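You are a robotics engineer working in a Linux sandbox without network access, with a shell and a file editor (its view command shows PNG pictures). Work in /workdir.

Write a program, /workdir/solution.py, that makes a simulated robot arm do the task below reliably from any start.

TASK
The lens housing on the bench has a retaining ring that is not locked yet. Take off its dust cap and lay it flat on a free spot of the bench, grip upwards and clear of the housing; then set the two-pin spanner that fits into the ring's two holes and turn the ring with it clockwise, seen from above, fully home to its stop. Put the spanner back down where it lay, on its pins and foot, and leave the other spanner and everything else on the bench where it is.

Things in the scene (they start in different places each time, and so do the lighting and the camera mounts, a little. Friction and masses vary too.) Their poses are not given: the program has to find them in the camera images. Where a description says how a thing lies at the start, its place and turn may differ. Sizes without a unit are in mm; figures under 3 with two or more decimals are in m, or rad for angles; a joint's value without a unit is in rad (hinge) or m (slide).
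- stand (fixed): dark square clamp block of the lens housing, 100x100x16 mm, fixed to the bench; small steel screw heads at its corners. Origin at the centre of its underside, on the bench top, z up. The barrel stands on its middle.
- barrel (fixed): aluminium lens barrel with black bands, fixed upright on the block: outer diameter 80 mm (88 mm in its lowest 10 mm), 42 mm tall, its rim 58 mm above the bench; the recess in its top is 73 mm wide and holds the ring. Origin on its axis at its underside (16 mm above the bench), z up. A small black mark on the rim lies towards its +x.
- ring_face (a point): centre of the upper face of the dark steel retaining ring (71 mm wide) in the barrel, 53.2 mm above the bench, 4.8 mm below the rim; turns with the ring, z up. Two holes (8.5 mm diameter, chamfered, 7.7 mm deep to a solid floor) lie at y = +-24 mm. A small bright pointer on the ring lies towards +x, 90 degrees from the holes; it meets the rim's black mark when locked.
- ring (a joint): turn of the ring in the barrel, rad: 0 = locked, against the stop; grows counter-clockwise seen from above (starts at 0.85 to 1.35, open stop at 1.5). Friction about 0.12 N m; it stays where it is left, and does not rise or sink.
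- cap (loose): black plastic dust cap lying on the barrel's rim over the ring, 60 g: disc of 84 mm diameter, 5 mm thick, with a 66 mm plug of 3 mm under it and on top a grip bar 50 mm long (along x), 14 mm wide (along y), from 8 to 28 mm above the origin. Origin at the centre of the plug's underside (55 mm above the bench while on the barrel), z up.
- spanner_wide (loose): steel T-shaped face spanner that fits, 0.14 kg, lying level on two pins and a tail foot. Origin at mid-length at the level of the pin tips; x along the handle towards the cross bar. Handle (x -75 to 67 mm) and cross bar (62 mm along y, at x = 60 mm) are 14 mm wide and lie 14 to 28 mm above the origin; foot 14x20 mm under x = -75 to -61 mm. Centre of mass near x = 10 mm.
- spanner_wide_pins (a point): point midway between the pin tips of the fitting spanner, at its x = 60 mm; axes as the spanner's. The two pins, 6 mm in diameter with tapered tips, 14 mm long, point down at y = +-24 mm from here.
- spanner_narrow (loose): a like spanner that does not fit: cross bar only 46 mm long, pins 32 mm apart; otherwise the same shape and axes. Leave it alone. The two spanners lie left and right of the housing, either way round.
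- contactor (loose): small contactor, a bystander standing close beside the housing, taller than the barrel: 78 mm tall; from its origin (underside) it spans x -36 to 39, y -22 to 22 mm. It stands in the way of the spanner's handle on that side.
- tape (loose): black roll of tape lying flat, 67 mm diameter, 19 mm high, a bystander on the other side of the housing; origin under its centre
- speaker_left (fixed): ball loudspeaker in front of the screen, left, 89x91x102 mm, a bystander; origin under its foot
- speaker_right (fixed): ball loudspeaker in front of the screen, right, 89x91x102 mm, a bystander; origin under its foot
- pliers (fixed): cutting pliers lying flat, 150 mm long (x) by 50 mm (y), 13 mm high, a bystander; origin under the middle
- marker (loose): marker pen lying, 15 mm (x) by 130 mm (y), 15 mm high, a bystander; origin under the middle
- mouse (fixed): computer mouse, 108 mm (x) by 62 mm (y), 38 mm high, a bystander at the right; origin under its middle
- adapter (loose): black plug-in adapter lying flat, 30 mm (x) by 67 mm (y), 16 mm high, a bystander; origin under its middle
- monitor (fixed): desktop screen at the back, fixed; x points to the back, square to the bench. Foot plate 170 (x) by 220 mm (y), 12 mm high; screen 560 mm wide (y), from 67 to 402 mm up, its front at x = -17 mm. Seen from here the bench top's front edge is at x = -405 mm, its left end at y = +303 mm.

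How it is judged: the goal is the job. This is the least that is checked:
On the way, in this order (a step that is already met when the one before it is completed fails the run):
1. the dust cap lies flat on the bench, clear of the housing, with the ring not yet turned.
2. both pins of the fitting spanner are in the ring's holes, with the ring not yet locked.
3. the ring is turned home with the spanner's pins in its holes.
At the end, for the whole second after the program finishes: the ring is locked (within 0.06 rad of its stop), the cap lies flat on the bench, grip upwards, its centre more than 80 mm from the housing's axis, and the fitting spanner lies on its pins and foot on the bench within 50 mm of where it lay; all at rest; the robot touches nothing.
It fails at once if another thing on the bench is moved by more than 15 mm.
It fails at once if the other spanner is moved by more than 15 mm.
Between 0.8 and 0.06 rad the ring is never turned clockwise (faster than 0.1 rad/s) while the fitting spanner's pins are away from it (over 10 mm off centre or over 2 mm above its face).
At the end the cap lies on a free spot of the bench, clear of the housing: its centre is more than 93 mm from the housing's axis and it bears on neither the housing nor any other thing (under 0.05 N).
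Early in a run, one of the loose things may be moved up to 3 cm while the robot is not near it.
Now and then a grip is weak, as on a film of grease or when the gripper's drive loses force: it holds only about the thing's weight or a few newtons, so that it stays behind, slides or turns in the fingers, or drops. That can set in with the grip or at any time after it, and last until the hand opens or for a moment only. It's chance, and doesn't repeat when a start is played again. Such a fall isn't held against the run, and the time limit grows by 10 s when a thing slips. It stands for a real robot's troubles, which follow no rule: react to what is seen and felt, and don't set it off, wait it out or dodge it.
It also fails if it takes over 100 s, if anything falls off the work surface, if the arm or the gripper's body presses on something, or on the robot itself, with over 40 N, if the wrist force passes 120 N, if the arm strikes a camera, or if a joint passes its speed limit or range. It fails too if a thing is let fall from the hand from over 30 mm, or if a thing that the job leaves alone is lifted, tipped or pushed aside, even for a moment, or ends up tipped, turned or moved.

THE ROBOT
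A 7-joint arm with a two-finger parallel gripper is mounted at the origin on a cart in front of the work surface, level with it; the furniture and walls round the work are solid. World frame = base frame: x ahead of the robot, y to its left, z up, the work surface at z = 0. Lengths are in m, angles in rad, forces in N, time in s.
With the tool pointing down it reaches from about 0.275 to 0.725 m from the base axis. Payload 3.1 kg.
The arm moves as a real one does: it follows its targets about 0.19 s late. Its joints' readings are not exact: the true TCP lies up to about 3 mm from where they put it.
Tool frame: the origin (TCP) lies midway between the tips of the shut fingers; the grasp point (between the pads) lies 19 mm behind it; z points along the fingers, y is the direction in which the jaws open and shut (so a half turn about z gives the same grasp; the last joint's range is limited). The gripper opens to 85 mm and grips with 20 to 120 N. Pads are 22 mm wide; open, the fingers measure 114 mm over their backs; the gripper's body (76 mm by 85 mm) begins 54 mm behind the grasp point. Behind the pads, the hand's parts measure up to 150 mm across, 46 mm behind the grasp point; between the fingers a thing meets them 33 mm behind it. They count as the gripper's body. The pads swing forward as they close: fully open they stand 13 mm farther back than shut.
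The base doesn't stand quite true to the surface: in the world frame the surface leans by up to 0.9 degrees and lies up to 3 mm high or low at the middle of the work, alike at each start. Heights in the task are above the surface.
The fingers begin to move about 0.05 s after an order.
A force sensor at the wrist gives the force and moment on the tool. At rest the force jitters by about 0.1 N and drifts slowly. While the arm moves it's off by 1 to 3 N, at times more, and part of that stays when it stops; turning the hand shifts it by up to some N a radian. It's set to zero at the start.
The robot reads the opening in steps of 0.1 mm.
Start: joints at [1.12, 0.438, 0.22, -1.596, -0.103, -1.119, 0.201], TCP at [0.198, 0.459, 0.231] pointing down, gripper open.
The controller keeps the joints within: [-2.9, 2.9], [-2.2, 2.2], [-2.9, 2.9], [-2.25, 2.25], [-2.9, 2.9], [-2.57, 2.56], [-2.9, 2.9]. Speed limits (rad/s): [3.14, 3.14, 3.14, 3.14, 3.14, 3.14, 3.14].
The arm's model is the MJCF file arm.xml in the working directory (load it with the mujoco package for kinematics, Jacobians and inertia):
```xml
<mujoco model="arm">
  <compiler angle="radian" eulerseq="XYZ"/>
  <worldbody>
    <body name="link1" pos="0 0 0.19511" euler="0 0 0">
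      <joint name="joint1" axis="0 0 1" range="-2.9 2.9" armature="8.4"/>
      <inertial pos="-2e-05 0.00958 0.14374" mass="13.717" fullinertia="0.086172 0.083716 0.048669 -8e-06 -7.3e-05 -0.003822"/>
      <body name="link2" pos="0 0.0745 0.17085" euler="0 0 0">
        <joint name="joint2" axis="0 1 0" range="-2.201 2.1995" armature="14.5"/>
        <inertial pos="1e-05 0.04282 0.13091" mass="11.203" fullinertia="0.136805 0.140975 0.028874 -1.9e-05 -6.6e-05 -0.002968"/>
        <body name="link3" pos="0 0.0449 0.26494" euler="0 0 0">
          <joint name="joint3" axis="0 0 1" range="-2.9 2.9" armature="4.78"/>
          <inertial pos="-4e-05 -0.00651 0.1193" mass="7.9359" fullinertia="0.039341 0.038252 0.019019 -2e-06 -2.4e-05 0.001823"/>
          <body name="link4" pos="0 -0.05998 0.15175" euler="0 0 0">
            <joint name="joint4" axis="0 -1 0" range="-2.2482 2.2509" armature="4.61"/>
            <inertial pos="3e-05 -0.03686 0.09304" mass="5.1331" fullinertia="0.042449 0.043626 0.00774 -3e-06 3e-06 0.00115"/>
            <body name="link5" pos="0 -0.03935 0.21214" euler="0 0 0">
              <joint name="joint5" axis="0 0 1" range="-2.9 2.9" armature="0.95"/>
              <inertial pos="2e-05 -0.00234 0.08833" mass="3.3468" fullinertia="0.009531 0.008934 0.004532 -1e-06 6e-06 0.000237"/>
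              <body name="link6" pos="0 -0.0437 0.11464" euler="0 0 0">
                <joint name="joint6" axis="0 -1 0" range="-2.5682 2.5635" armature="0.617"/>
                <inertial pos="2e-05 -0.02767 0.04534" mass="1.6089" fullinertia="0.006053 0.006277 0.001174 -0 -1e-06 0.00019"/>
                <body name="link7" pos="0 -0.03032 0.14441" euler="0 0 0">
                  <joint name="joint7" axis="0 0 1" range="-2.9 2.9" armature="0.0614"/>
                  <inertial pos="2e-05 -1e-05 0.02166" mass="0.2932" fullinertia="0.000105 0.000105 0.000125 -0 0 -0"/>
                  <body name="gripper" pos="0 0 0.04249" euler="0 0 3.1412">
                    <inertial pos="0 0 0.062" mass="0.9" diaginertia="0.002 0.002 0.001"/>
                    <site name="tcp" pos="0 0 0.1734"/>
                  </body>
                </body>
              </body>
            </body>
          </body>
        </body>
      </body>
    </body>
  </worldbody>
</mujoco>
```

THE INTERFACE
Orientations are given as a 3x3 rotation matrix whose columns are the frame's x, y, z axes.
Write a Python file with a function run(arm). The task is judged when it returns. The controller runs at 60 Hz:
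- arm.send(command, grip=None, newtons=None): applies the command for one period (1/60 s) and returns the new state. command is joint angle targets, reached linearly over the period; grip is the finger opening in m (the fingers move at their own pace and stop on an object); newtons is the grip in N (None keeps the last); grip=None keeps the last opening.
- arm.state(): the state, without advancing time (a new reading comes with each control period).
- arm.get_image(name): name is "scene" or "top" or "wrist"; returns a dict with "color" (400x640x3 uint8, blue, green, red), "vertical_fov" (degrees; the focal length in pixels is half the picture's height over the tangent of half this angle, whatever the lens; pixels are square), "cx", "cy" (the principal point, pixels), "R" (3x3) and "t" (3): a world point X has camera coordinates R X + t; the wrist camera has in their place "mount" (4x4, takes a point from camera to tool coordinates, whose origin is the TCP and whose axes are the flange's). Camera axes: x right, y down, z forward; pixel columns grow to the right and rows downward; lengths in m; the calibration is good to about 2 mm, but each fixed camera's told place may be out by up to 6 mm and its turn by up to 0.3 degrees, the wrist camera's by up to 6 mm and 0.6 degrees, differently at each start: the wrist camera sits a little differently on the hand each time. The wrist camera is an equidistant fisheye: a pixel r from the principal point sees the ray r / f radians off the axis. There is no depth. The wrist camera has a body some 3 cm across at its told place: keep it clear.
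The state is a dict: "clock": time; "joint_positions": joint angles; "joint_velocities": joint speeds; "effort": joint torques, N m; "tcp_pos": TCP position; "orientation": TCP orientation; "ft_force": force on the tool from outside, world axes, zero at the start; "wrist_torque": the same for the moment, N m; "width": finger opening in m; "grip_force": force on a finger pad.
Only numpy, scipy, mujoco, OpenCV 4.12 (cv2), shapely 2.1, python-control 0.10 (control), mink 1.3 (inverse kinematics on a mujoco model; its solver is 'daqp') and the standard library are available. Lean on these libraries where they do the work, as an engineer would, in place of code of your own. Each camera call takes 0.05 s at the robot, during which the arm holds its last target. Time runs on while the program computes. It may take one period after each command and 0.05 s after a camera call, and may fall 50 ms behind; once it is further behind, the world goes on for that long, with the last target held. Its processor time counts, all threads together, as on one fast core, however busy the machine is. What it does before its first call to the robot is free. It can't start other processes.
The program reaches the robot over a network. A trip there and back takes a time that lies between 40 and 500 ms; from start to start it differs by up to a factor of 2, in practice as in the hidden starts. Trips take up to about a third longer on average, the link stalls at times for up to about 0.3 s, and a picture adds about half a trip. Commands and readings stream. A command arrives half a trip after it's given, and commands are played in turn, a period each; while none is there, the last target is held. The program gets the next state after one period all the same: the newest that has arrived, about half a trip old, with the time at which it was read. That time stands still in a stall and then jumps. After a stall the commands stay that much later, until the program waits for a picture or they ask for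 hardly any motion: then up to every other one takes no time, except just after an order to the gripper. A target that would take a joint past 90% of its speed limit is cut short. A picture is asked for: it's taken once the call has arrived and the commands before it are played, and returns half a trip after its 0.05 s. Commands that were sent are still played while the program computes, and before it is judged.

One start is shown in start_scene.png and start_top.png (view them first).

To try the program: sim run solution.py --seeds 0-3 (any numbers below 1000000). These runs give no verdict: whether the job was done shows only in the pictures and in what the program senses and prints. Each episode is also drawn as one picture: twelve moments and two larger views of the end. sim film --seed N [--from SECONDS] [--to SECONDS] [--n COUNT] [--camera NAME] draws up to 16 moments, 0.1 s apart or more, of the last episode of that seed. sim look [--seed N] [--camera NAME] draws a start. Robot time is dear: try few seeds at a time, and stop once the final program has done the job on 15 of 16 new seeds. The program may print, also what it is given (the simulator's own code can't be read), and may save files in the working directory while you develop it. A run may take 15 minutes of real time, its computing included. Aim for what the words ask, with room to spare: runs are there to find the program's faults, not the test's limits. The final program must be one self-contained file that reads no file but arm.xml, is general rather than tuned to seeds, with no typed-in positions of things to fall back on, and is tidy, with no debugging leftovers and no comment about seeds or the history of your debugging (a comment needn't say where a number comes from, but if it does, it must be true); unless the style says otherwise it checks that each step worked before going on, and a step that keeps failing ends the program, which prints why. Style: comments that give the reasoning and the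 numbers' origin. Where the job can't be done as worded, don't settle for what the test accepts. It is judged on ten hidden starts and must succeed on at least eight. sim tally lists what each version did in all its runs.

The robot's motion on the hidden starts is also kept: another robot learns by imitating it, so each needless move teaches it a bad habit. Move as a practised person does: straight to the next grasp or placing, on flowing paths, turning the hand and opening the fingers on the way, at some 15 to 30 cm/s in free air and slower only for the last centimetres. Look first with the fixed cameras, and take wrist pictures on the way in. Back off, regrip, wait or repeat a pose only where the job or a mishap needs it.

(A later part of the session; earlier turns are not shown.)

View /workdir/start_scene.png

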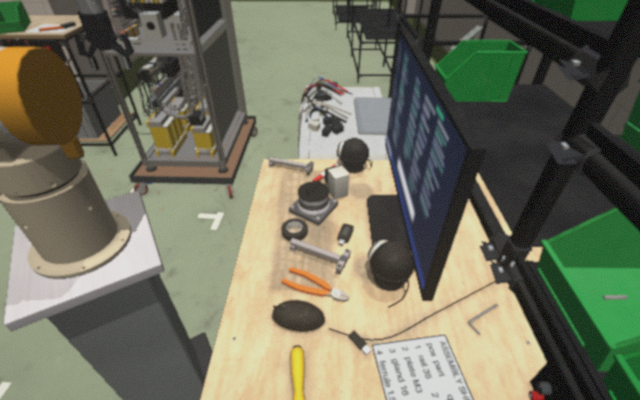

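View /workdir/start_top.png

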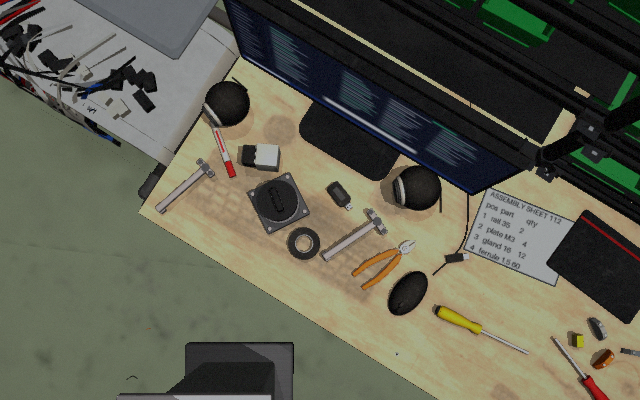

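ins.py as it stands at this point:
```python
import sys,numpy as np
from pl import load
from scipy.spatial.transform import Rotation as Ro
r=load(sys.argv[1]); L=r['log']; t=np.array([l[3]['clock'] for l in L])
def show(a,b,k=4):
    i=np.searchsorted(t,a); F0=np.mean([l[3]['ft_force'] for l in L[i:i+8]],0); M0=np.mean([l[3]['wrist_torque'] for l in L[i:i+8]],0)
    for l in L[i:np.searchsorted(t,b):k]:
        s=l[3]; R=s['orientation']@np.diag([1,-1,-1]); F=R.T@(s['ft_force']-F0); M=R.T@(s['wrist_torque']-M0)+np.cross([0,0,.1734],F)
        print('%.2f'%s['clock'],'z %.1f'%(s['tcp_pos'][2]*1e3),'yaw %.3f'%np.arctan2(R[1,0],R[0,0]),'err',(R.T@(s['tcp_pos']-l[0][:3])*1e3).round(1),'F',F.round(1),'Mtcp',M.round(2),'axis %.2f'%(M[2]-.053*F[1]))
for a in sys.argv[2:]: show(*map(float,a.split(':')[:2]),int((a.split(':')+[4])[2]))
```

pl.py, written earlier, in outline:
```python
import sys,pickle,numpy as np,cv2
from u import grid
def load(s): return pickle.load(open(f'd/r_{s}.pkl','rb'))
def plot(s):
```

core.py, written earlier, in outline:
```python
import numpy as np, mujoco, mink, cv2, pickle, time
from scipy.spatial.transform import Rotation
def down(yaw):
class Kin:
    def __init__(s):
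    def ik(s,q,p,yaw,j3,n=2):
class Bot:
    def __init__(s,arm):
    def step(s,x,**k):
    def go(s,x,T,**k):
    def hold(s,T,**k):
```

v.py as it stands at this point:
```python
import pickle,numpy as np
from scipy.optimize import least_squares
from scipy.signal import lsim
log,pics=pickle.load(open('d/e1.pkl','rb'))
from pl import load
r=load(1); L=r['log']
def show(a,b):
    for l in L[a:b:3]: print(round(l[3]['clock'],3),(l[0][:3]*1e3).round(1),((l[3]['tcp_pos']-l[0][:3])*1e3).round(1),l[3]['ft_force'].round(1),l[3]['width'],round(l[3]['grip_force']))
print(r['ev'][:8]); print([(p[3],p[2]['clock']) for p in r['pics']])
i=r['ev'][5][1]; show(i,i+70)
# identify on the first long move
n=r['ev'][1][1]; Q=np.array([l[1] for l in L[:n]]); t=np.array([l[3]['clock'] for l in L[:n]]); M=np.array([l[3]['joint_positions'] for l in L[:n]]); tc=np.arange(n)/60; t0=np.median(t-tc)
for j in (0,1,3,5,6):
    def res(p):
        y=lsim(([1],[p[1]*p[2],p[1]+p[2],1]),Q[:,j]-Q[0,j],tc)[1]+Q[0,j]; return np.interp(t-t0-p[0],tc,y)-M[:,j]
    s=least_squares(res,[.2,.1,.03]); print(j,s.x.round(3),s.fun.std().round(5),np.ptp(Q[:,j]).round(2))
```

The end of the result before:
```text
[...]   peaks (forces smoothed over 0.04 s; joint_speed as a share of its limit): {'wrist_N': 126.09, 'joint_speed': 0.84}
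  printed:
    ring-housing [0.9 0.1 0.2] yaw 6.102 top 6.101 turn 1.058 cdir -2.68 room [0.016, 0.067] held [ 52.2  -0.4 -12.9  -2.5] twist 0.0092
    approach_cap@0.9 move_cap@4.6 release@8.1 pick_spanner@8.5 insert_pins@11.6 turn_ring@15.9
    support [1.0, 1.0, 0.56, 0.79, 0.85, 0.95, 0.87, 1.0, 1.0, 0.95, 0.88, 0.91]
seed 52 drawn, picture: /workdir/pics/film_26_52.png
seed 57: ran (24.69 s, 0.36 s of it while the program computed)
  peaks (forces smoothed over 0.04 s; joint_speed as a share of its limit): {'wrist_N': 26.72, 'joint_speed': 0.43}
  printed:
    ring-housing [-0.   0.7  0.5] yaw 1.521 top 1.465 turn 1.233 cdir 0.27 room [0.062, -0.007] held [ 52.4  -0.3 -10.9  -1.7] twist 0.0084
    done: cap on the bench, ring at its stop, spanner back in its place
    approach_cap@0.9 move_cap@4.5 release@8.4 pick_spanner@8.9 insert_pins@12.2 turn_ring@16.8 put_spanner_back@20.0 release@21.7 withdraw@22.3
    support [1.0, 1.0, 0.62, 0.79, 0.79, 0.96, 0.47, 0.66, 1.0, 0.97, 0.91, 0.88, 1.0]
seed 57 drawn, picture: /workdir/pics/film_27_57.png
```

```bash
cd /workdir; python ins.py 25 15.8:17.2:4 26.0:27.5:6; echo; python ins.py 52 14.8:17.6:5; python - <<'E'
from pl import *
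r=load(52); L=r['log']
for l in L[-110::5]: print(round(l[3]['clock'],2),l[0][[0,1,2,3]].round(4),l[1].round(3),(l[3]['joint_positions']-l[1]).round(3))
cv2.imwrite('a.png',grid(pics(25,[8,9])+pics(52,[8]),3))
E
```

View /workdir/a.png

```text
15.80 z 102.5 yaw 0.431 err [-29.8  -0.7  30.2] F [-1.1 -0.2  0.3] Mtcp [ 0.01 -0.12  0.01] axis 0.02
15.87 z 94.2 yaw 0.433 err [-19.3   0.4  23. ] F [-0.8  0.6 -0.2] Mtcp [-0.08 -0.13  0.01] axis -0.02
15.94 z 83.5 yaw 0.436 err [-8.6  1.3 13.4] F [ 2.3  0.2 -1.9] Mtcp [-0.05  0.34  0.  ] axis -0.01
15.99 z 77.3 yaw 0.437 err [-3.9  2.3  8.2] F [ 0.2 -0.4 -2.3] Mtcp [ 0.1  -0.05 -0.  ] axis 0.02
16.07 z 71.8 yaw 0.438 err [-1.1  2.8  3.8] F [ 0.7  1.  -1.4] Mtcp [-0.15  0.08 -0.  ] axis -0.06
16.12 z 70.7 yaw 0.436 err [-1.   2.3  3.8] F [ 0.1  0.6 -1.4] Mtcp [-0.09  0.05 -0.  ] axis -0.04
16.21 z 70.5 yaw 0.436 err [-0.   1.1  4.7] F [ 0.5  0.5 -0.2] Mtcp [-0.08  0.11  0.  ] axis -0.02
16.25 z 70.2 yaw 0.436 err [0.5 0.9 5.4] F [ 0.6  0.6 -0.4] Mtcp [-0.07  0.11  0.  ] axis -0.03
16.35 z 68.7 yaw 0.436 err [0.6 0.5 5. ] F [ 0.1  1.  -0.9] Mtcp [-0.17  0.06  0.  ] axis -0.05
16.41 z 67.6 yaw 0.436 err [0.9 0.5 4.9] F [ 0.3  0.7 -0.7] Mtcp [-0.09  0.06  0.01] axis -0.02
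16.48 z 66.3 yaw 0.436 err [0.9 0.3 4.8] F [ 0.5  0.5 -0.7] Mtcp [-0.08  0.12  0.  ] axis -0.02
16.54 z 65.2 yaw 0.436 err [1.1 0.2 4.7] F [-0.   0.7 -0.2] Mtcp [-0.1   0.03  0.  ] axis -0.04
16.60 z 64.3 yaw 0.435 err [ 1.  -0.   4.8] F [ 0.3  0.7 -1. ] Mtcp [-0.09  0.11 -0.01] axis -0.04
16.67 z 63.4 yaw 0.435 err [ 0.9 -0.6  4.4] F [-0.1  1.7  3.7] Mtcp [-0.12 -0.13  0.05] axis -0.05
16.75 z 62.6 yaw 0.435 err [ 0.8 -1.1  3.5] F [-1.4  2.7 10.4] Mtcp [ 0.03 -0.46  0.1 ] axis -0.04
16.81 z 62.0 yaw 0.435 err [ 0.7 -1.4  2.9] F [-2.6  3.7 13.4] Mtcp [-0.   -0.55  0.12] axis -0.08
17.16 z 60.4 yaw 0.434 err [ 0.1 -1.6  1.3] F [-3.2  4.5 13.6] Mtcp [ 0.04 -0.51  0.17] axis -0.06
26.00 z 109.2 yaw 0.438 err [-9.9 -0.7  4.2] F [ 0.  0. -0.] Mtcp [0.   0.01 0.01] axis 0.01
26.10 z 109.2 yaw 0.438 err [-25.8  -0.7  14.5] F [ 0.   0.1 -0.1] Mtcp [-0.01  0.01 -0.01] axis -0.01
26.21 z 108.0 yaw 0.438 err [-39.3   0.6  26.4] F [-1.7  0.9  0.6] Mtcp [-0.12 -0.16  0.  ] axis -0.05
26.31 z 103.4 yaw 0.436 err [-34.5   0.1  30. ] F [0.2 0.9 2. ] Mtcp [-0.18  0.11 -0.  ] axis -0.05
26.41 z 92.2 yaw 0.438 err [-18.2   0.7  21.1] F [0.3 1.3 1.3] Mtcp [-0.24  0.02 -0.  ] axis -0.07
26.50 z 79.6 yaw 0.440 err [-6.3  1.9 10. ] F [ 1.8 -0.3 -1.9] Mtcp [0.04 0.21 0.  ] axis 0.02
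26.61 z 71.2 yaw 0.440 err [-1.5  2.7  3.2] F [ 0.9  0.5 -1.4] Mtcp [-0.06  0.09 -0.  ] axis -0.03
26.71 z 70.3 yaw 0.438 err [-0.8  1.4  4. ] F [-0.3  0.1 -0.3] Mtcp [-0.05 -0.04  0.  ] axis -0.00
26.82 z 69.7 yaw 0.438 err [0.5 0.6 5. ] F [0.1 0.7 0.4] Mtcp [-0.14 -0.    0.  ] axis -0.03
26.92 z 68.0 yaw 0.438 err [0.7 0.3 4.9] F [ 0.2 -0.   0.1] Mtcp [0.01 0.03 0.  ] axis 0.00
26.98 z 66.7 yaw 0.438 err [0.9 0.3 5.2] F [0.1 0.  0.3] Mtcp [-0.01  0.01 -0.  ] axis -0.00
27.11 z 64.7 yaw 0.437 err [ 0.8 -0.2  4.7] F [ 0.5 -0.2  0. ] Mtcp [0.04 0.07 0.  ] axis 0.01
27.21 z 63.2 yaw 0.435 err [ 0.5 -0.7  4.2] F [-0.2  0.8  1.9] Mtcp [-0.03  0.02  0.01] axis -0.03
27.29 z 61.8 yaw 0.435 err [ 0.3 -0.8  2.8] F [-1.   0.4  0.7] Mtcp [0.01 0.04 0.04] axis 0.02
27.42 z 59.9 yaw 0.434 err [ 0.3 -1.   0.9] F [-1.6  1.   0.5] Mtcp [0.01 0.09 0.07] axis 0.02
27.49 z 59.3 yaw 0.434 err [ 0.3 -1.7  0.3] F [-2.1  0.5  0. ] Mtcp [-0.    0.13  0.07] axis 0.04

14.81 z 103.8 yaw 2.968 err [-33.7   1.2  26.6] F [-1.8 -0.8 -0.2] Mtcp [ 0.15 -0.24  0.  ] axis 0.05
14.90 z 94.1 yaw 2.966 err [-23.2   0.9  21. ] F [ 1.1 -0.3 -0.3] Mtcp [ 0.03  0.16 -0.  ] axis 0.01
14.97 z 84.6 yaw 2.965 err [-11.2   0.4  12.9] F [ 0.5 -0.3 -2.1] Mtcp [ 0.04 -0.03  0.  ] axis 0.02
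15.06 z 75.9 yaw 2.965 err [-1.4 -0.1  5.6] F [ 2.6 -0.5 -1.2] Mtcp [ 0.13  0.28 -0.  ] axis 0.02
15.14 z 71.8 yaw 2.973 err [ 1.4 -2.8  2.7] F [ 1.  -0.  -0.3] Mtcp [-0.04  0.04  0.01] axis 0.01
15.19 z 71.0 yaw 2.976 err [ 0.2 -3.9  3.3] F [-0.4 -0.8  0.1] Mtcp [ 0.05 -0.1  -0.  ] axis 0.04
15.32 z 70.3 yaw 2.975 err [-1.2 -2.   3.9] F [-0.6 -0.7  0.3] Mtcp [ 0.12 -0.13 -0.01] axis 0.03
15.39 z 69.1 yaw 2.973 err [-0.6 -1.   4. ] F [-0.1 -0.1  0.3] Mtcp [ 0.03 -0.08 -0.  ] axis 0.01
15.47 z 67.9 yaw 2.972 err [-0.3 -0.6  4.1] F [-0.3 -0.3 -0.4] Mtcp [ 0.05 -0.11  0.01] axis 0.02
15.54 z 67.3 yaw 2.972 err [-0.6 -0.4  4.9] F [-0.5 -0.3  0. ] Mtcp [ 0.04 -0.14  0.01] axis 0.02
15.62 z 66.6 yaw 2.972 err [-0.8 -0.3  5.6] F [-0.6 -0.3  0. ] Mtcp [ 0.05 -0.15 -0.  ] axis 0.01
15.72 z 65.8 yaw 2.972 err [-1.3 -0.3  6. ] F [-0.4 -0.4  0.1] Mtcp [ 0.06 -0.13  0.  ] axis 0.03
15.81 z 65.2 yaw 2.971 err [-1.4 -0.2  5.4] F [ 0.5 -0.1  0.9] Mtcp [ 0.02 -0.17 -0.02] axis -0.02
15.89 z 63.4 yaw 2.972 err [-1.1 -0.1  3.6] F [ 0.8 -0.1  0.5] Mtcp [ 0.02 -0.06  0.02] axis 0.02
15.97 z 61.2 yaw 2.972 err [-0.7 -0.2  1.3] F [-0.3 -0.2  0.1] Mtcp [ 0.02 -0.1   0.  ] axis 0.01
16.06 z 60.4 yaw 2.972 err [-0.3 -0.5  0.5] F [ 0.  -0.   0.4] Mtcp [-0.01 -0.06  0.  ] axis 0.00
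16.11 z 60.3 yaw 2.972 err [-0.4 -1.3  0.4] F [-0.4 -0.3  0.3] Mtcp [ 0.04 -0.12  0.01] axis 0.02
16.23 z 60.0 yaw 2.972 err [-0.4 -3.   0.2] F [-0.6 -0.1  0.6] Mtcp [ 0.01 -0.13 -0.01] axis -0.00
16.32 z 58.8 yaw 2.965 err [ 0.5 -4.4 -1.1] F [-0.5 -0.8  4.7] Mtcp [ 0.04 -0.25 -0.  ] axis 0.04
16.39 z 59.0 yaw 2.940 err [-0.4 -5.4 -0.9] F [-2.7 -6.2  4.1] Mtcp [-0.31 -0.12 -0.25] axis 0.08
16.47 z 59.2 yaw 2.911 err [-0.8 -7.5 -0.7] F [-2.2 -6.3  2.6] Mtcp [ 0.02 -0.21 -0.11] axis 0.23
16.57 z 59.2 yaw 2.852 err [-0.9 -7.9 -0.7] F [-3.1 -6.3  4. ] Mtcp [-0.07 -0.33 -0.14] axis 0.19
16.64 z 59.1 yaw 2.798 err [-1.1 -8.4 -0.8] F [-1.9 -6.4  5.1] Mtcp [-0.16 -0.17 -0.16] axis 0.18
16.72 z 59.0 yaw 2.739 err [-1.2 -8.8 -0.9] F [-2.8 -6.8  6.4] Mtcp [-0.21 -0.43 -0.19] axis 0.17
16.82 z 58.9 yaw 2.660 err [-1.2 -8.2 -1. ] F [-1.6 -6.9  5.4] Mtcp [-0.22 -0.31 -0.21] axis 0.16
16.88 z 58.9 yaw 2.614 err [-1.4 -9.2 -1. ] F [-1.1 -6.7  5.1] Mtcp [-0.23 -0.28 -0.19] axis 0.16
16.98 z 59.1 yaw 2.534 err [-1.3 -8.6 -0.8] F [ 0.2 -6.2  3. ] Mtcp [-0.16 -0.13 -0.16] axis 0.17
17.02 z 59.4 yaw 2.496 err [ -1.5 -10.3  -0.5] F [-2.2 -3.1  2.4] Mtcp [-0.07 -0.19 -0.05] axis 0.12
17.15 z 60.2 yaw 2.409 err [ -1.2 -10.9   0.3] F [-0.7  2.4 -0.2] Mtcp [-0.01  0.04  0.21] axis 0.08
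17.23 z 59.2 yaw 2.376 err [ -1.8 -13.5  -0.6] F [1.3 3.6 3.9] Mtcp [ 0.26 -0.19  0.34] axis 0.15
17.30 z 58.2 yaw 2.353 err [ -2.4 -15.4  -1.6] F [-3.9 -1.9 11.6] Mtcp [ 0.41 -0.45  0.21] axis 0.31
17.33 z 57.9 yaw 2.343 err [ -3.2 -17.2  -1.9] F [-8.5 -6.2 25.3] Mtcp [ 0.08 -0.62  0.03] axis 0.36
15.61 [ 0.5328 -0.1542  0.0613 -3.3207] [-0.004  1.003 -0.363 -1.295  0.388 -0.913  2.861] [ 0.003 -0.008 -0.007  0.005  0.001 -0.012 -0.   ]
15.71 [ 0.5328 -0.1542  0.06   -3.3207] [-0.005  1.004 -0.362 -1.296  0.388 -0.91   2.861] [ 0.003 -0.01  -0.006  0.004  0.001 -0.011 -0.   ]
15.8 [ 0.5328 -0.1542  0.0599 -3.3207] [-0.004  1.003 -0.363 -1.295  0.388 -0.913  2.861] [ 0.001 -0.008 -0.003  0.002  0.    -0.006  0.   ]
15.88 [ 0.5328 -0.1542  0.0599 -3.3207] [-0.004  1.003 -0.363 -1.295  0.388 -0.913  2.861] [ 0.001 -0.006 -0.002  0.001  0.    -0.004 -0.   ]
15.96 [ 0.5328 -0.1542  0.0599 -3.3208] [-0.004  1.003 -0.364 -1.295  0.389 -0.913  2.861] [ 0.    -0.003 -0.     0.    -0.    -0.001  0.   ]
16.04 [ 0.5328 -0.1544  0.0599 -3.3239] [-0.     1.009 -0.377 -1.289  0.403 -0.917  2.861] [-0.004 -0.008  0.013 -0.006 -0.014  0.004  0.   ]
16.09 [ 0.5326 -0.1551  0.0599 -3.3376] [ 0.012  1.028 -0.414 -1.272  0.444 -0.93   2.861] [-0.016 -0.026  0.051 -0.022 -0.055  0.017  0.   ]
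16.18 [ 0.5323 -0.1566  0.0599 -3.3671] [ 0.03   1.061 -0.479 -1.245  0.516 -0.953  2.861] [-0.034 -0.059  0.116 -0.05  -0.127  0.04   0.   ]
16.3 [ 0.5317 -0.1589  0.0599 -3.4131] [ 0.053  1.108 -0.569 -1.21   0.616 -0.988  2.861] [-0.056 -0.103  0.203 -0.084 -0.224  0.075  0.   ]
16.38 [ 0.5307 -0.1619  0.0599 -3.4725] [ 0.074  1.166 -0.678 -1.174  0.735 -1.033  2.861] [-0.075 -0.152  0.292 -0.114 -0.319  0.117  0.002]
16.46 [ 0.5295 -0.1651  0.0599 -3.5381] [ 0.089  1.229 -0.792 -1.142  0.86  -1.085  2.861] [-0.079 -0.195  0.366 -0.127 -0.398  0.153  0.001]
16.54 [ 0.528  -0.1682  0.0599 -3.6044] [ 0.099  1.295 -0.912 -1.116  0.99  -1.144  2.861] [-0.072 -0.229  0.423 -0.128 -0.457  0.188  0.001]
16.62 [ 0.5263 -0.1712  0.0599 -3.6706] [ 0.103  1.37  -1.047 -1.094  1.132 -1.214  2.861] [-0.057 -0.259  0.473 -0.119 -0.506  0.225  0.001]
16.7 [ 0.5245 -0.1741  0.0599 -3.7369] [ 0.098  1.456 -1.202 -1.078  1.291 -1.301  2.861] [-0.035 -0.296  0.538 -0.105 -0.566  0.274  0.002]
16.8 [ 0.5224 -0.1769  0.0599 -3.8031] [ 0.081  1.558 -1.39  -1.07   1.477 -1.414  2.861] [-0.001 -0.326  0.594 -0.076 -0.608  0.326  0.002]
16.86 [ 0.5202 -0.1796  0.0599 -3.8694] [ 0.042  1.69  -1.643 -1.078  1.714 -1.575  2.861] [ 0.046 -0.411  0.762 -0.05  -0.754  0.445  0.002]
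16.93 [ 0.5178 -0.182   0.0599 -3.9357] [-0.073  1.917 -2.115 -1.131  2.129 -1.894  2.861] [ 1.650e-01 -5.790e-01  1.129e+00  2.200e-02 -1.057e+00  7.080e-01
  1.000e-03]
17.02 [ 0.5152 -0.1844  0.0599 -4.0019] [-0.499  2.006 -2.811 -1.699  2.812 -2.297  2.861] [ 5.890e-01 -5.680e-01  1.641e+00  6.110e-01 -1.553e+00  1.009e+00
  1.000e-03]
17.1 [ 0.5125 -0.1865  0.0599 -4.0682] [-0.592  1.952 -2.796 -1.783  2.812 -2.285  2.861] [ 0.673 -0.425  1.46   0.704 -1.39   0.899 -0.   ]
17.21 [ 0.5096 -0.1885  0.0599 -4.1344] [ 1.595 -0.282  2.675 -0.324 -1.798  1.645  2.861] [-1.557e+00  1.953e+00 -4.288e+00 -7.570e-01  3.474e+00 -3.206e+00
 -1.000e-03]
17.28 [ 0.5067 -0.1902  0.0599 -4.2006] [-0.298  2.156 -2.517 -1.468  2.46  -2.303  2.861] [ 0.296 -0.395  0.723  0.369 -0.624  0.627 -0.001]
17.33 [ 0.5037 -0.1917  0.0599 -4.2634] [-0.255  2.153 -2.451 -1.439  2.407 -2.276  2.861] [ 0.224 -0.344  0.55   0.318 -0.477  0.529  0.   ]
```

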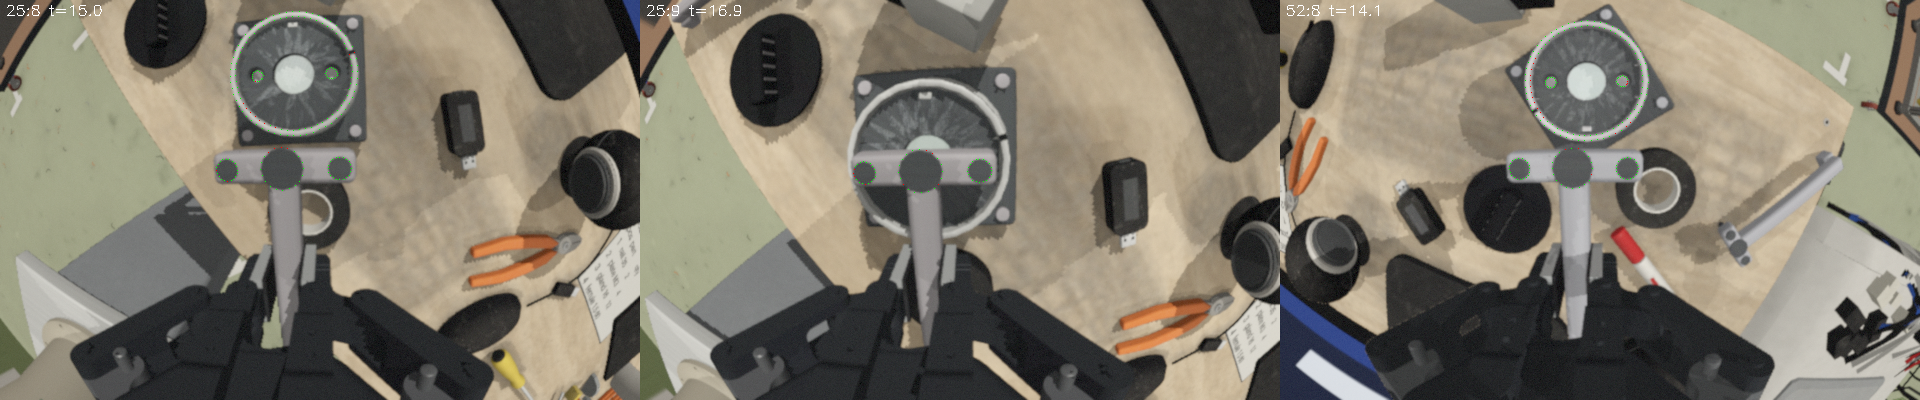

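```bash
cd /workdir; cat > t5.py <<'E'
exec(open('solution.py').read())
from core import Kin
k=Kin(); q0=np.array([-.1,.8,0,-1.6,0,-.7,0])
def ik(q,p,j3,n=8):
    k.c.update(q); k.t.set_target(mink.SE3.from_matrix(matrix(p)@TOOL_IN_HAND)); qq=np.zeros(7);qq[2]=j3; k.p.set_target(qq)
    for _ in range(n): k.c.integrate_inplace(mink.solve_ik(k.c,[k.t,k.p],1.,'daqp',1e-8,limits=[]),1.)
    return k.c.q.copy()
for H in ((.43,-.14),(.47,-.14),(.53,-.2)):
  az=np.arctan2(H[1],H[0])
  for al in (0,):
    for sg in (-1,1):
        out=[]
        for j3 in (0,.3,.6,.9,1.2,1.5):
            q=q0.copy()
            for u in np.linspace(0,1,10): q=ik(q,compose(pose(*H,.047,0),pose(x=-.053,z=.01,pitch=al*u)),sg*j3*u)
            for y in np.arange(0,5,.02):
                q=ik(q,compose(pose(*H,.047,sg*y),pose(x=-.053,z=.01,pitch=al)),sg*j3,2)
                if abs(q[6])>2.85: break
            out.append(f'{sg*y:.2f}(j6 {q[5]:.1f} j4 {q[3]:.1f} elb {k.c.data.xpos[4][2]:.2f})')
        print(H,al,sg,*out)
E
python t5.py
```

```text
(0.43, -0.14) 0 -1 -3.02(j6 -0.7 j4 -1.7 elb 0.67) -3.32(j6 -0.8 j4 -1.5 elb 0.64) -3.56(j6 -0.9 j4 -1.4 elb 0.60) -3.78(j6 -1.1 j4 -1.3 elb 0.55) -3.94(j6 -1.3 j4 -1.3 elb 0.48) -4.04(j6 -1.5 j4 -1.3 elb 0.40)
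(0.43, -0.14) 0 1 2.64(j6 -0.7 j4 -1.7 elb 0.67) 2.92(j6 -0.7 j4 -1.8 elb 0.68) 3.20(j6 -0.7 j4 -2.0 elb 0.68) 3.44(j6 -0.7 j4 -2.1 elb 0.68) 3.64(j6 -0.9 j4 -2.2 elb 0.65) 3.82(j6 -1.0 j4 -2.3 elb 0.61)
(0.47, -0.14) 0 -1 -3.00(j6 -0.8 j4 -1.5 elb 0.65) -3.26(j6 -0.9 j4 -1.4 elb 0.62) -3.50(j6 -1.0 j4 -1.2 elb 0.58) -3.68(j6 -1.1 j4 -1.2 elb 0.53) -3.82(j6 -1.3 j4 -1.1 elb 0.47) -3.92(j6 -1.5 j4 -1.1 elb 0.41)
(0.47, -0.14) 0 1 2.64(j6 -0.8 j4 -1.5 elb 0.65) 2.92(j6 -0.8 j4 -1.7 elb 0.66) 3.16(j6 -0.8 j4 -1.8 elb 0.66) 3.40(j6 -0.8 j4 -2.0 elb 0.65) 3.60(j6 -1.0 j4 -2.1 elb 0.63) 3.76(j6 -1.2 j4 -2.2 elb 0.58)
(0.53, -0.2) 0 -1 -3.10(j6 -1.0 j4 -1.2 elb 0.60) -3.30(j6 -1.0 j4 -1.0 elb 0.57) -3.46(j6 -1.1 j4 -0.9 elb 0.54) -3.58(j6 -1.2 j4 -0.8 elb 0.49) -3.68(j6 -1.4 j4 -0.8 elb 0.45) -3.76(j6 -1.5 j4 -0.8 elb 0.41)
(0.53, -0.2) 0 1 2.56(j6 -1.0 j4 -1.2 elb 0.60) 2.78(j6 -1.0 j4 -1.3 elb 0.62) 3.00(j6 -1.0 j4 -1.5 elb 0.62) 3.20(j6 -1.0 j4 -1.6 elb 0.61) 3.38(j6 -1.2 j4 -1.8 elb 0.58) 3.54(j6 -1.4 j4 -1.9 elb 0.52)
```

```bash
cd /workdir; cat > v.py <<'E'
exec(open('solution.py').read())
from pl import load
from scipy.signal import lfilter
for s in (25,70,52,57):
    r=load(s); tops=[p for p in r['pics'] if p[0]=='top']; b=Bench(tops[0][1]); v=fixed_view(tops[2][1]); ring=find_ring(v,b.housing); print(s,ring[3],turn_to_stop(v,ring))
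r=load(25); L=r['log']; t=np.array([l[3]['clock'] for l in L]); a=np.searchsorted(t,25.6); e=np.searchsorted(t,30.4)
Q=np.array([l[1] for l in L]); M=np.array([l[3]['joint_positions'] for l in L]); E=np.array([l[3]['effort'] for l in L])
k=np.exp(-1/60/.088); Y=lfilter([(1-k)**2],np.convolve([1,-k],[1,-k]),Q-Q[0],axis=0)+Q[0]
best=min(range(8,20),key=lambda d:np.abs(M[a:e,6]-Y[a-d:e-d,6]).sum()); print(best)
for i in range(a,e,5): print('%.2f'%t[i],((Y[i-best]-Y[i-best-1])*6e4).round(0).astype(int),((M[i]-Y[i-best])*1e3).round(1))
E
python v.py
```

```text
25 0.42199415847741417 1.2335722606547774
70 0.6156780482004246 0.9385639598193753
52 6.100969212071502 1.0482410275479177
57 1.4645578559670032 1.18530517564791
13
25.81 [ 13  -7  -4 -15   4   8 -39] [ 0.2 -2.4 -1.1  0.  -0.1 -0.2 -2.7]
25.93 [  6  -1  -5  -3   4   2 -15] [ 0.4 -2.2 -0.7  0.5 -0.4 -0.3 -1.2]
26.00 [ 4  1 -5  0  4  0 -7] [ 0.3 -2.2 -0.3  0.5 -0.8 -0.3 -0.6]
26.07 [ 9  5 -4  9  4 -4  1] [ 0.  -2.4  0.1  0.2 -1.1 -0.1 -0.4]
26.17 [ 62  53  -2  79   2 -25  58] [-1.6 -4.  -0.1 -3.5 -1.4  1.4 -2.9]
26.26 [151 184   1 185  -2  -1 155] [-2.3 -5.  -0.3 -7.9 -1.3  2.3 -1.8]
26.34 [210 322   3 259  -6  63 220] [-1.1 -4.3 -0.1 -3.6 -1.  -0.3 -0.7]
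26.43 [195 357   3 246  -7 111 205] [ 1.6  0.   0.4  0.1 -0.3 -1.7 -0.4]
26.50 [122 262   0 152  -4 111 126] [ 2.7  2.6  0.8  0.1  0.2 -1.4 -1.3]
26.59 [ 50 129  -3  55   1  74  48] [ 3.8  7.1  0.9  0.7  0.3 -0.2 -0.2]
26.68 [19 64 -4 15  3 49 14] [ 1.7  3.4  0.6 -0.9  0.  -0.6 -0.3]
26.75 [ 8 42 -4  1  3 41  3] [ 0.9 -0.4  0.9 -1.  -0.2 -0.8 -0.3]
26.83 [ 4 34 -4 -3  3 38 -1] [ 0.4 -1.7  1.2 -0.6 -0.5 -0.5 -0.3]
26.93 [ 3 32 -4 -5  3 37 -2] [ 0.1 -1.1  1.6 -0.3 -0.8 -0.2 -0.1]
26.98 [ 3 31 -4 -5  3 36 -3] [-0.1 -1.5  1.9  0.1 -1.1 -1.   0.1]
27.08 [ 2 31 -4 -5  3 36 -3] [-0.3 -0.5  1.7  0.6 -1.3 -0.3  0.3]
27.18 [ 2 31 -3 -5  3 36 -3] [-0.6 -0.1  0.8  1.  -1.1  0.1  0.5]
27.25 [ 2 31 -3 -5  3 36 -2] [-0.7 -0.3  0.4  1.3 -0.6 -0.6  0.6]
27.33 [ 2 31 -3 -5  3 36 -2] [-0.9 -0.1  0.2  1.7 -0.5 -0.8  0.7]
27.43 [ 2 19 -3 -2  3 21 -2] [-0.9  0.8  0.   2.  -0.3 -0.2  0.8]
27.49 [ 2  7 -3  0  3  7 -2] [-0.6  0.7  0.1  2.  -0.4 -0.5  1. ]
27.58 [ 2  3 -3  0  3  2  3] [-0.3  0.3 -0.2  1.9 -0.4 -0.6  1.1]
27.66 [ 8 -1 -5 -6  5  5 59] [-0.3  0.3 -0.3  1.8 -0.3 -0.3 -1.2]
27.76 [ 20  -7  -9 -21   9  13 189] [ 0.2  0.6 -0.5  0.6 -0.1  0.3  5.1]
27.84 [ 39 -15 -14 -40  15  25 372] [ 0.2  1.6 -0.7  0.  -0.2  0.3  6.4]
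27.93 [ 59 -22 -20 -58  21  37 564] [-0.2  3.1 -0.8  0.5 -0.5  0.3  4. ]
28.00 [ 77 -26 -24 -69  26  43 719] [-1.   4.8 -0.7  1.7 -0.9  0.  -3.5]
28.08 [ 87 -26 -26 -70  28  44 800] [-1.1  6.  -0.9  2.1 -1.1  0.1 -4.9]
28.16 [ 92 -24 -25 -64  27  41 831] [ -1.7   6.1  -0.8   2.6  -1.4  -0.3 -12.2]
28.26 [ 95 -20 -24 -56  26  36 843] [-0.1  5.6 -1.2  1.5 -1.   0.4  1.6]
28.32 [ 97 -17 -23 -48  25  31 849] [ -1.7   5.8  -0.8   2.3  -1.4  -0.1 -12.7]
28.39 [ 98 -13 -22 -38  24  25 853] [ -3.3   6.   -0.5   2.8  -1.8  -0.4 -26.9]
28.51 [ 99  -9 -21 -28  23  19 856] [ 0.   5.6 -1.2  1.5 -1.   0.4  1.6]
28.58 [ 99  -5 -20 -18  22  13 858] [-0.8  5.6 -1.   1.6 -1.2  0.3 -5.5]
28.68 [ 99  -1 -19  -8  21   7 859] [ 0.   5.6 -1.2  1.5 -1.   0.4  1.7]
28.77 [ 98   3 -18   2  19   1 860] [ 0.9  5.5 -1.3  1.5 -0.8  0.4  8.9]
28.83 [ 96   8 -17  12  18  -5 861] [-0.7  5.  -0.9  0.9 -1.2  1.  -5.3]
28.93 [ 95  12 -16  22  17 -11 861] [ 0.8  4.2 -1.  -0.3 -1.1  2.5  9.1]
29.01 [ 92  16 -15  33  16 -17 860] [ 0.   3.1 -0.7 -2.2 -1.5  4.5  1.9]
29.09 [ 89  20 -14  43  15 -23 859] [-0.   1.8 -0.6 -3.5 -1.5  5.9  2.1]
29.17 [ 85  24 -13  52  13 -28 851] [-0.8  0.1 -0.4 -4.9 -1.1  7.1 -4.8]
29.24 [ 75  25 -10  56  10 -31 786] [ -1.1  -1.2  -0.5  -6.1  -0.9   8.1 -10.5]
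29.33 [ 59  22  -6  51   6 -29 655] [-0.2 -0.9 -0.7 -5.5 -0.9  7.7 -2.7]
29.43 [ 41  17  -1  41   1 -23 501] [ 0.2 -0.5 -0.7 -4.9 -0.9  7.4  2.3]
29.51 [ 26  12   3  28  -4 -17 356] [ 0.2 -0.5 -0.9 -4.8 -0.8  7.5  1.8]
29.58 [ 14   6   6  17  -7 -11 234] [ 0.1 -0.6 -1.2 -4.7 -0.2  7.3 -0.8]
29.68 [  7   3   8  11  -9  -7 171] [ 0.1 -0.5 -1.7 -3.1  0.6  4.8  0.4]
29.75 [  5   3   8   9  -9  -6 149] [ 0.1 -0.4 -2.3 -2.1  1.4  3.4 -1.1]
29.84 [  5   2   8   9  -9  -6 141] [ 0.1 -0.3 -2.7 -1.3  2.2  2.3  0.2]
29.92 [  5   3   8   9  -9  -6 138] [-0.2 -0.2 -2.5 -1.   2.4  1.7 -1.3]
30.00 [  5   3   8   9  -8  -6 137] [-0.6 -0.1 -2.3 -0.8  2.   1.  -2.2]
30.08 [  5   3   7  10  -8  -6 136] [-0.7 -0.  -2.4 -1.   1.5  0.7 -3.4]
30.18 [  5   3   7  10  -8  -7 136] [-0.7  0.1 -2.5 -1.   1.   0.3 -2.5]
30.26 [ 0  0  8  3 -9 -3 79] [-0.7  0.1 -2.8 -1.1  0.8  0.1 -4. ]
30.34 [ -24  -14   15  -28  -16   14 -184] [ 0.2  0.8 -3.2 -0.   0.7 -0.7  0.4]
```

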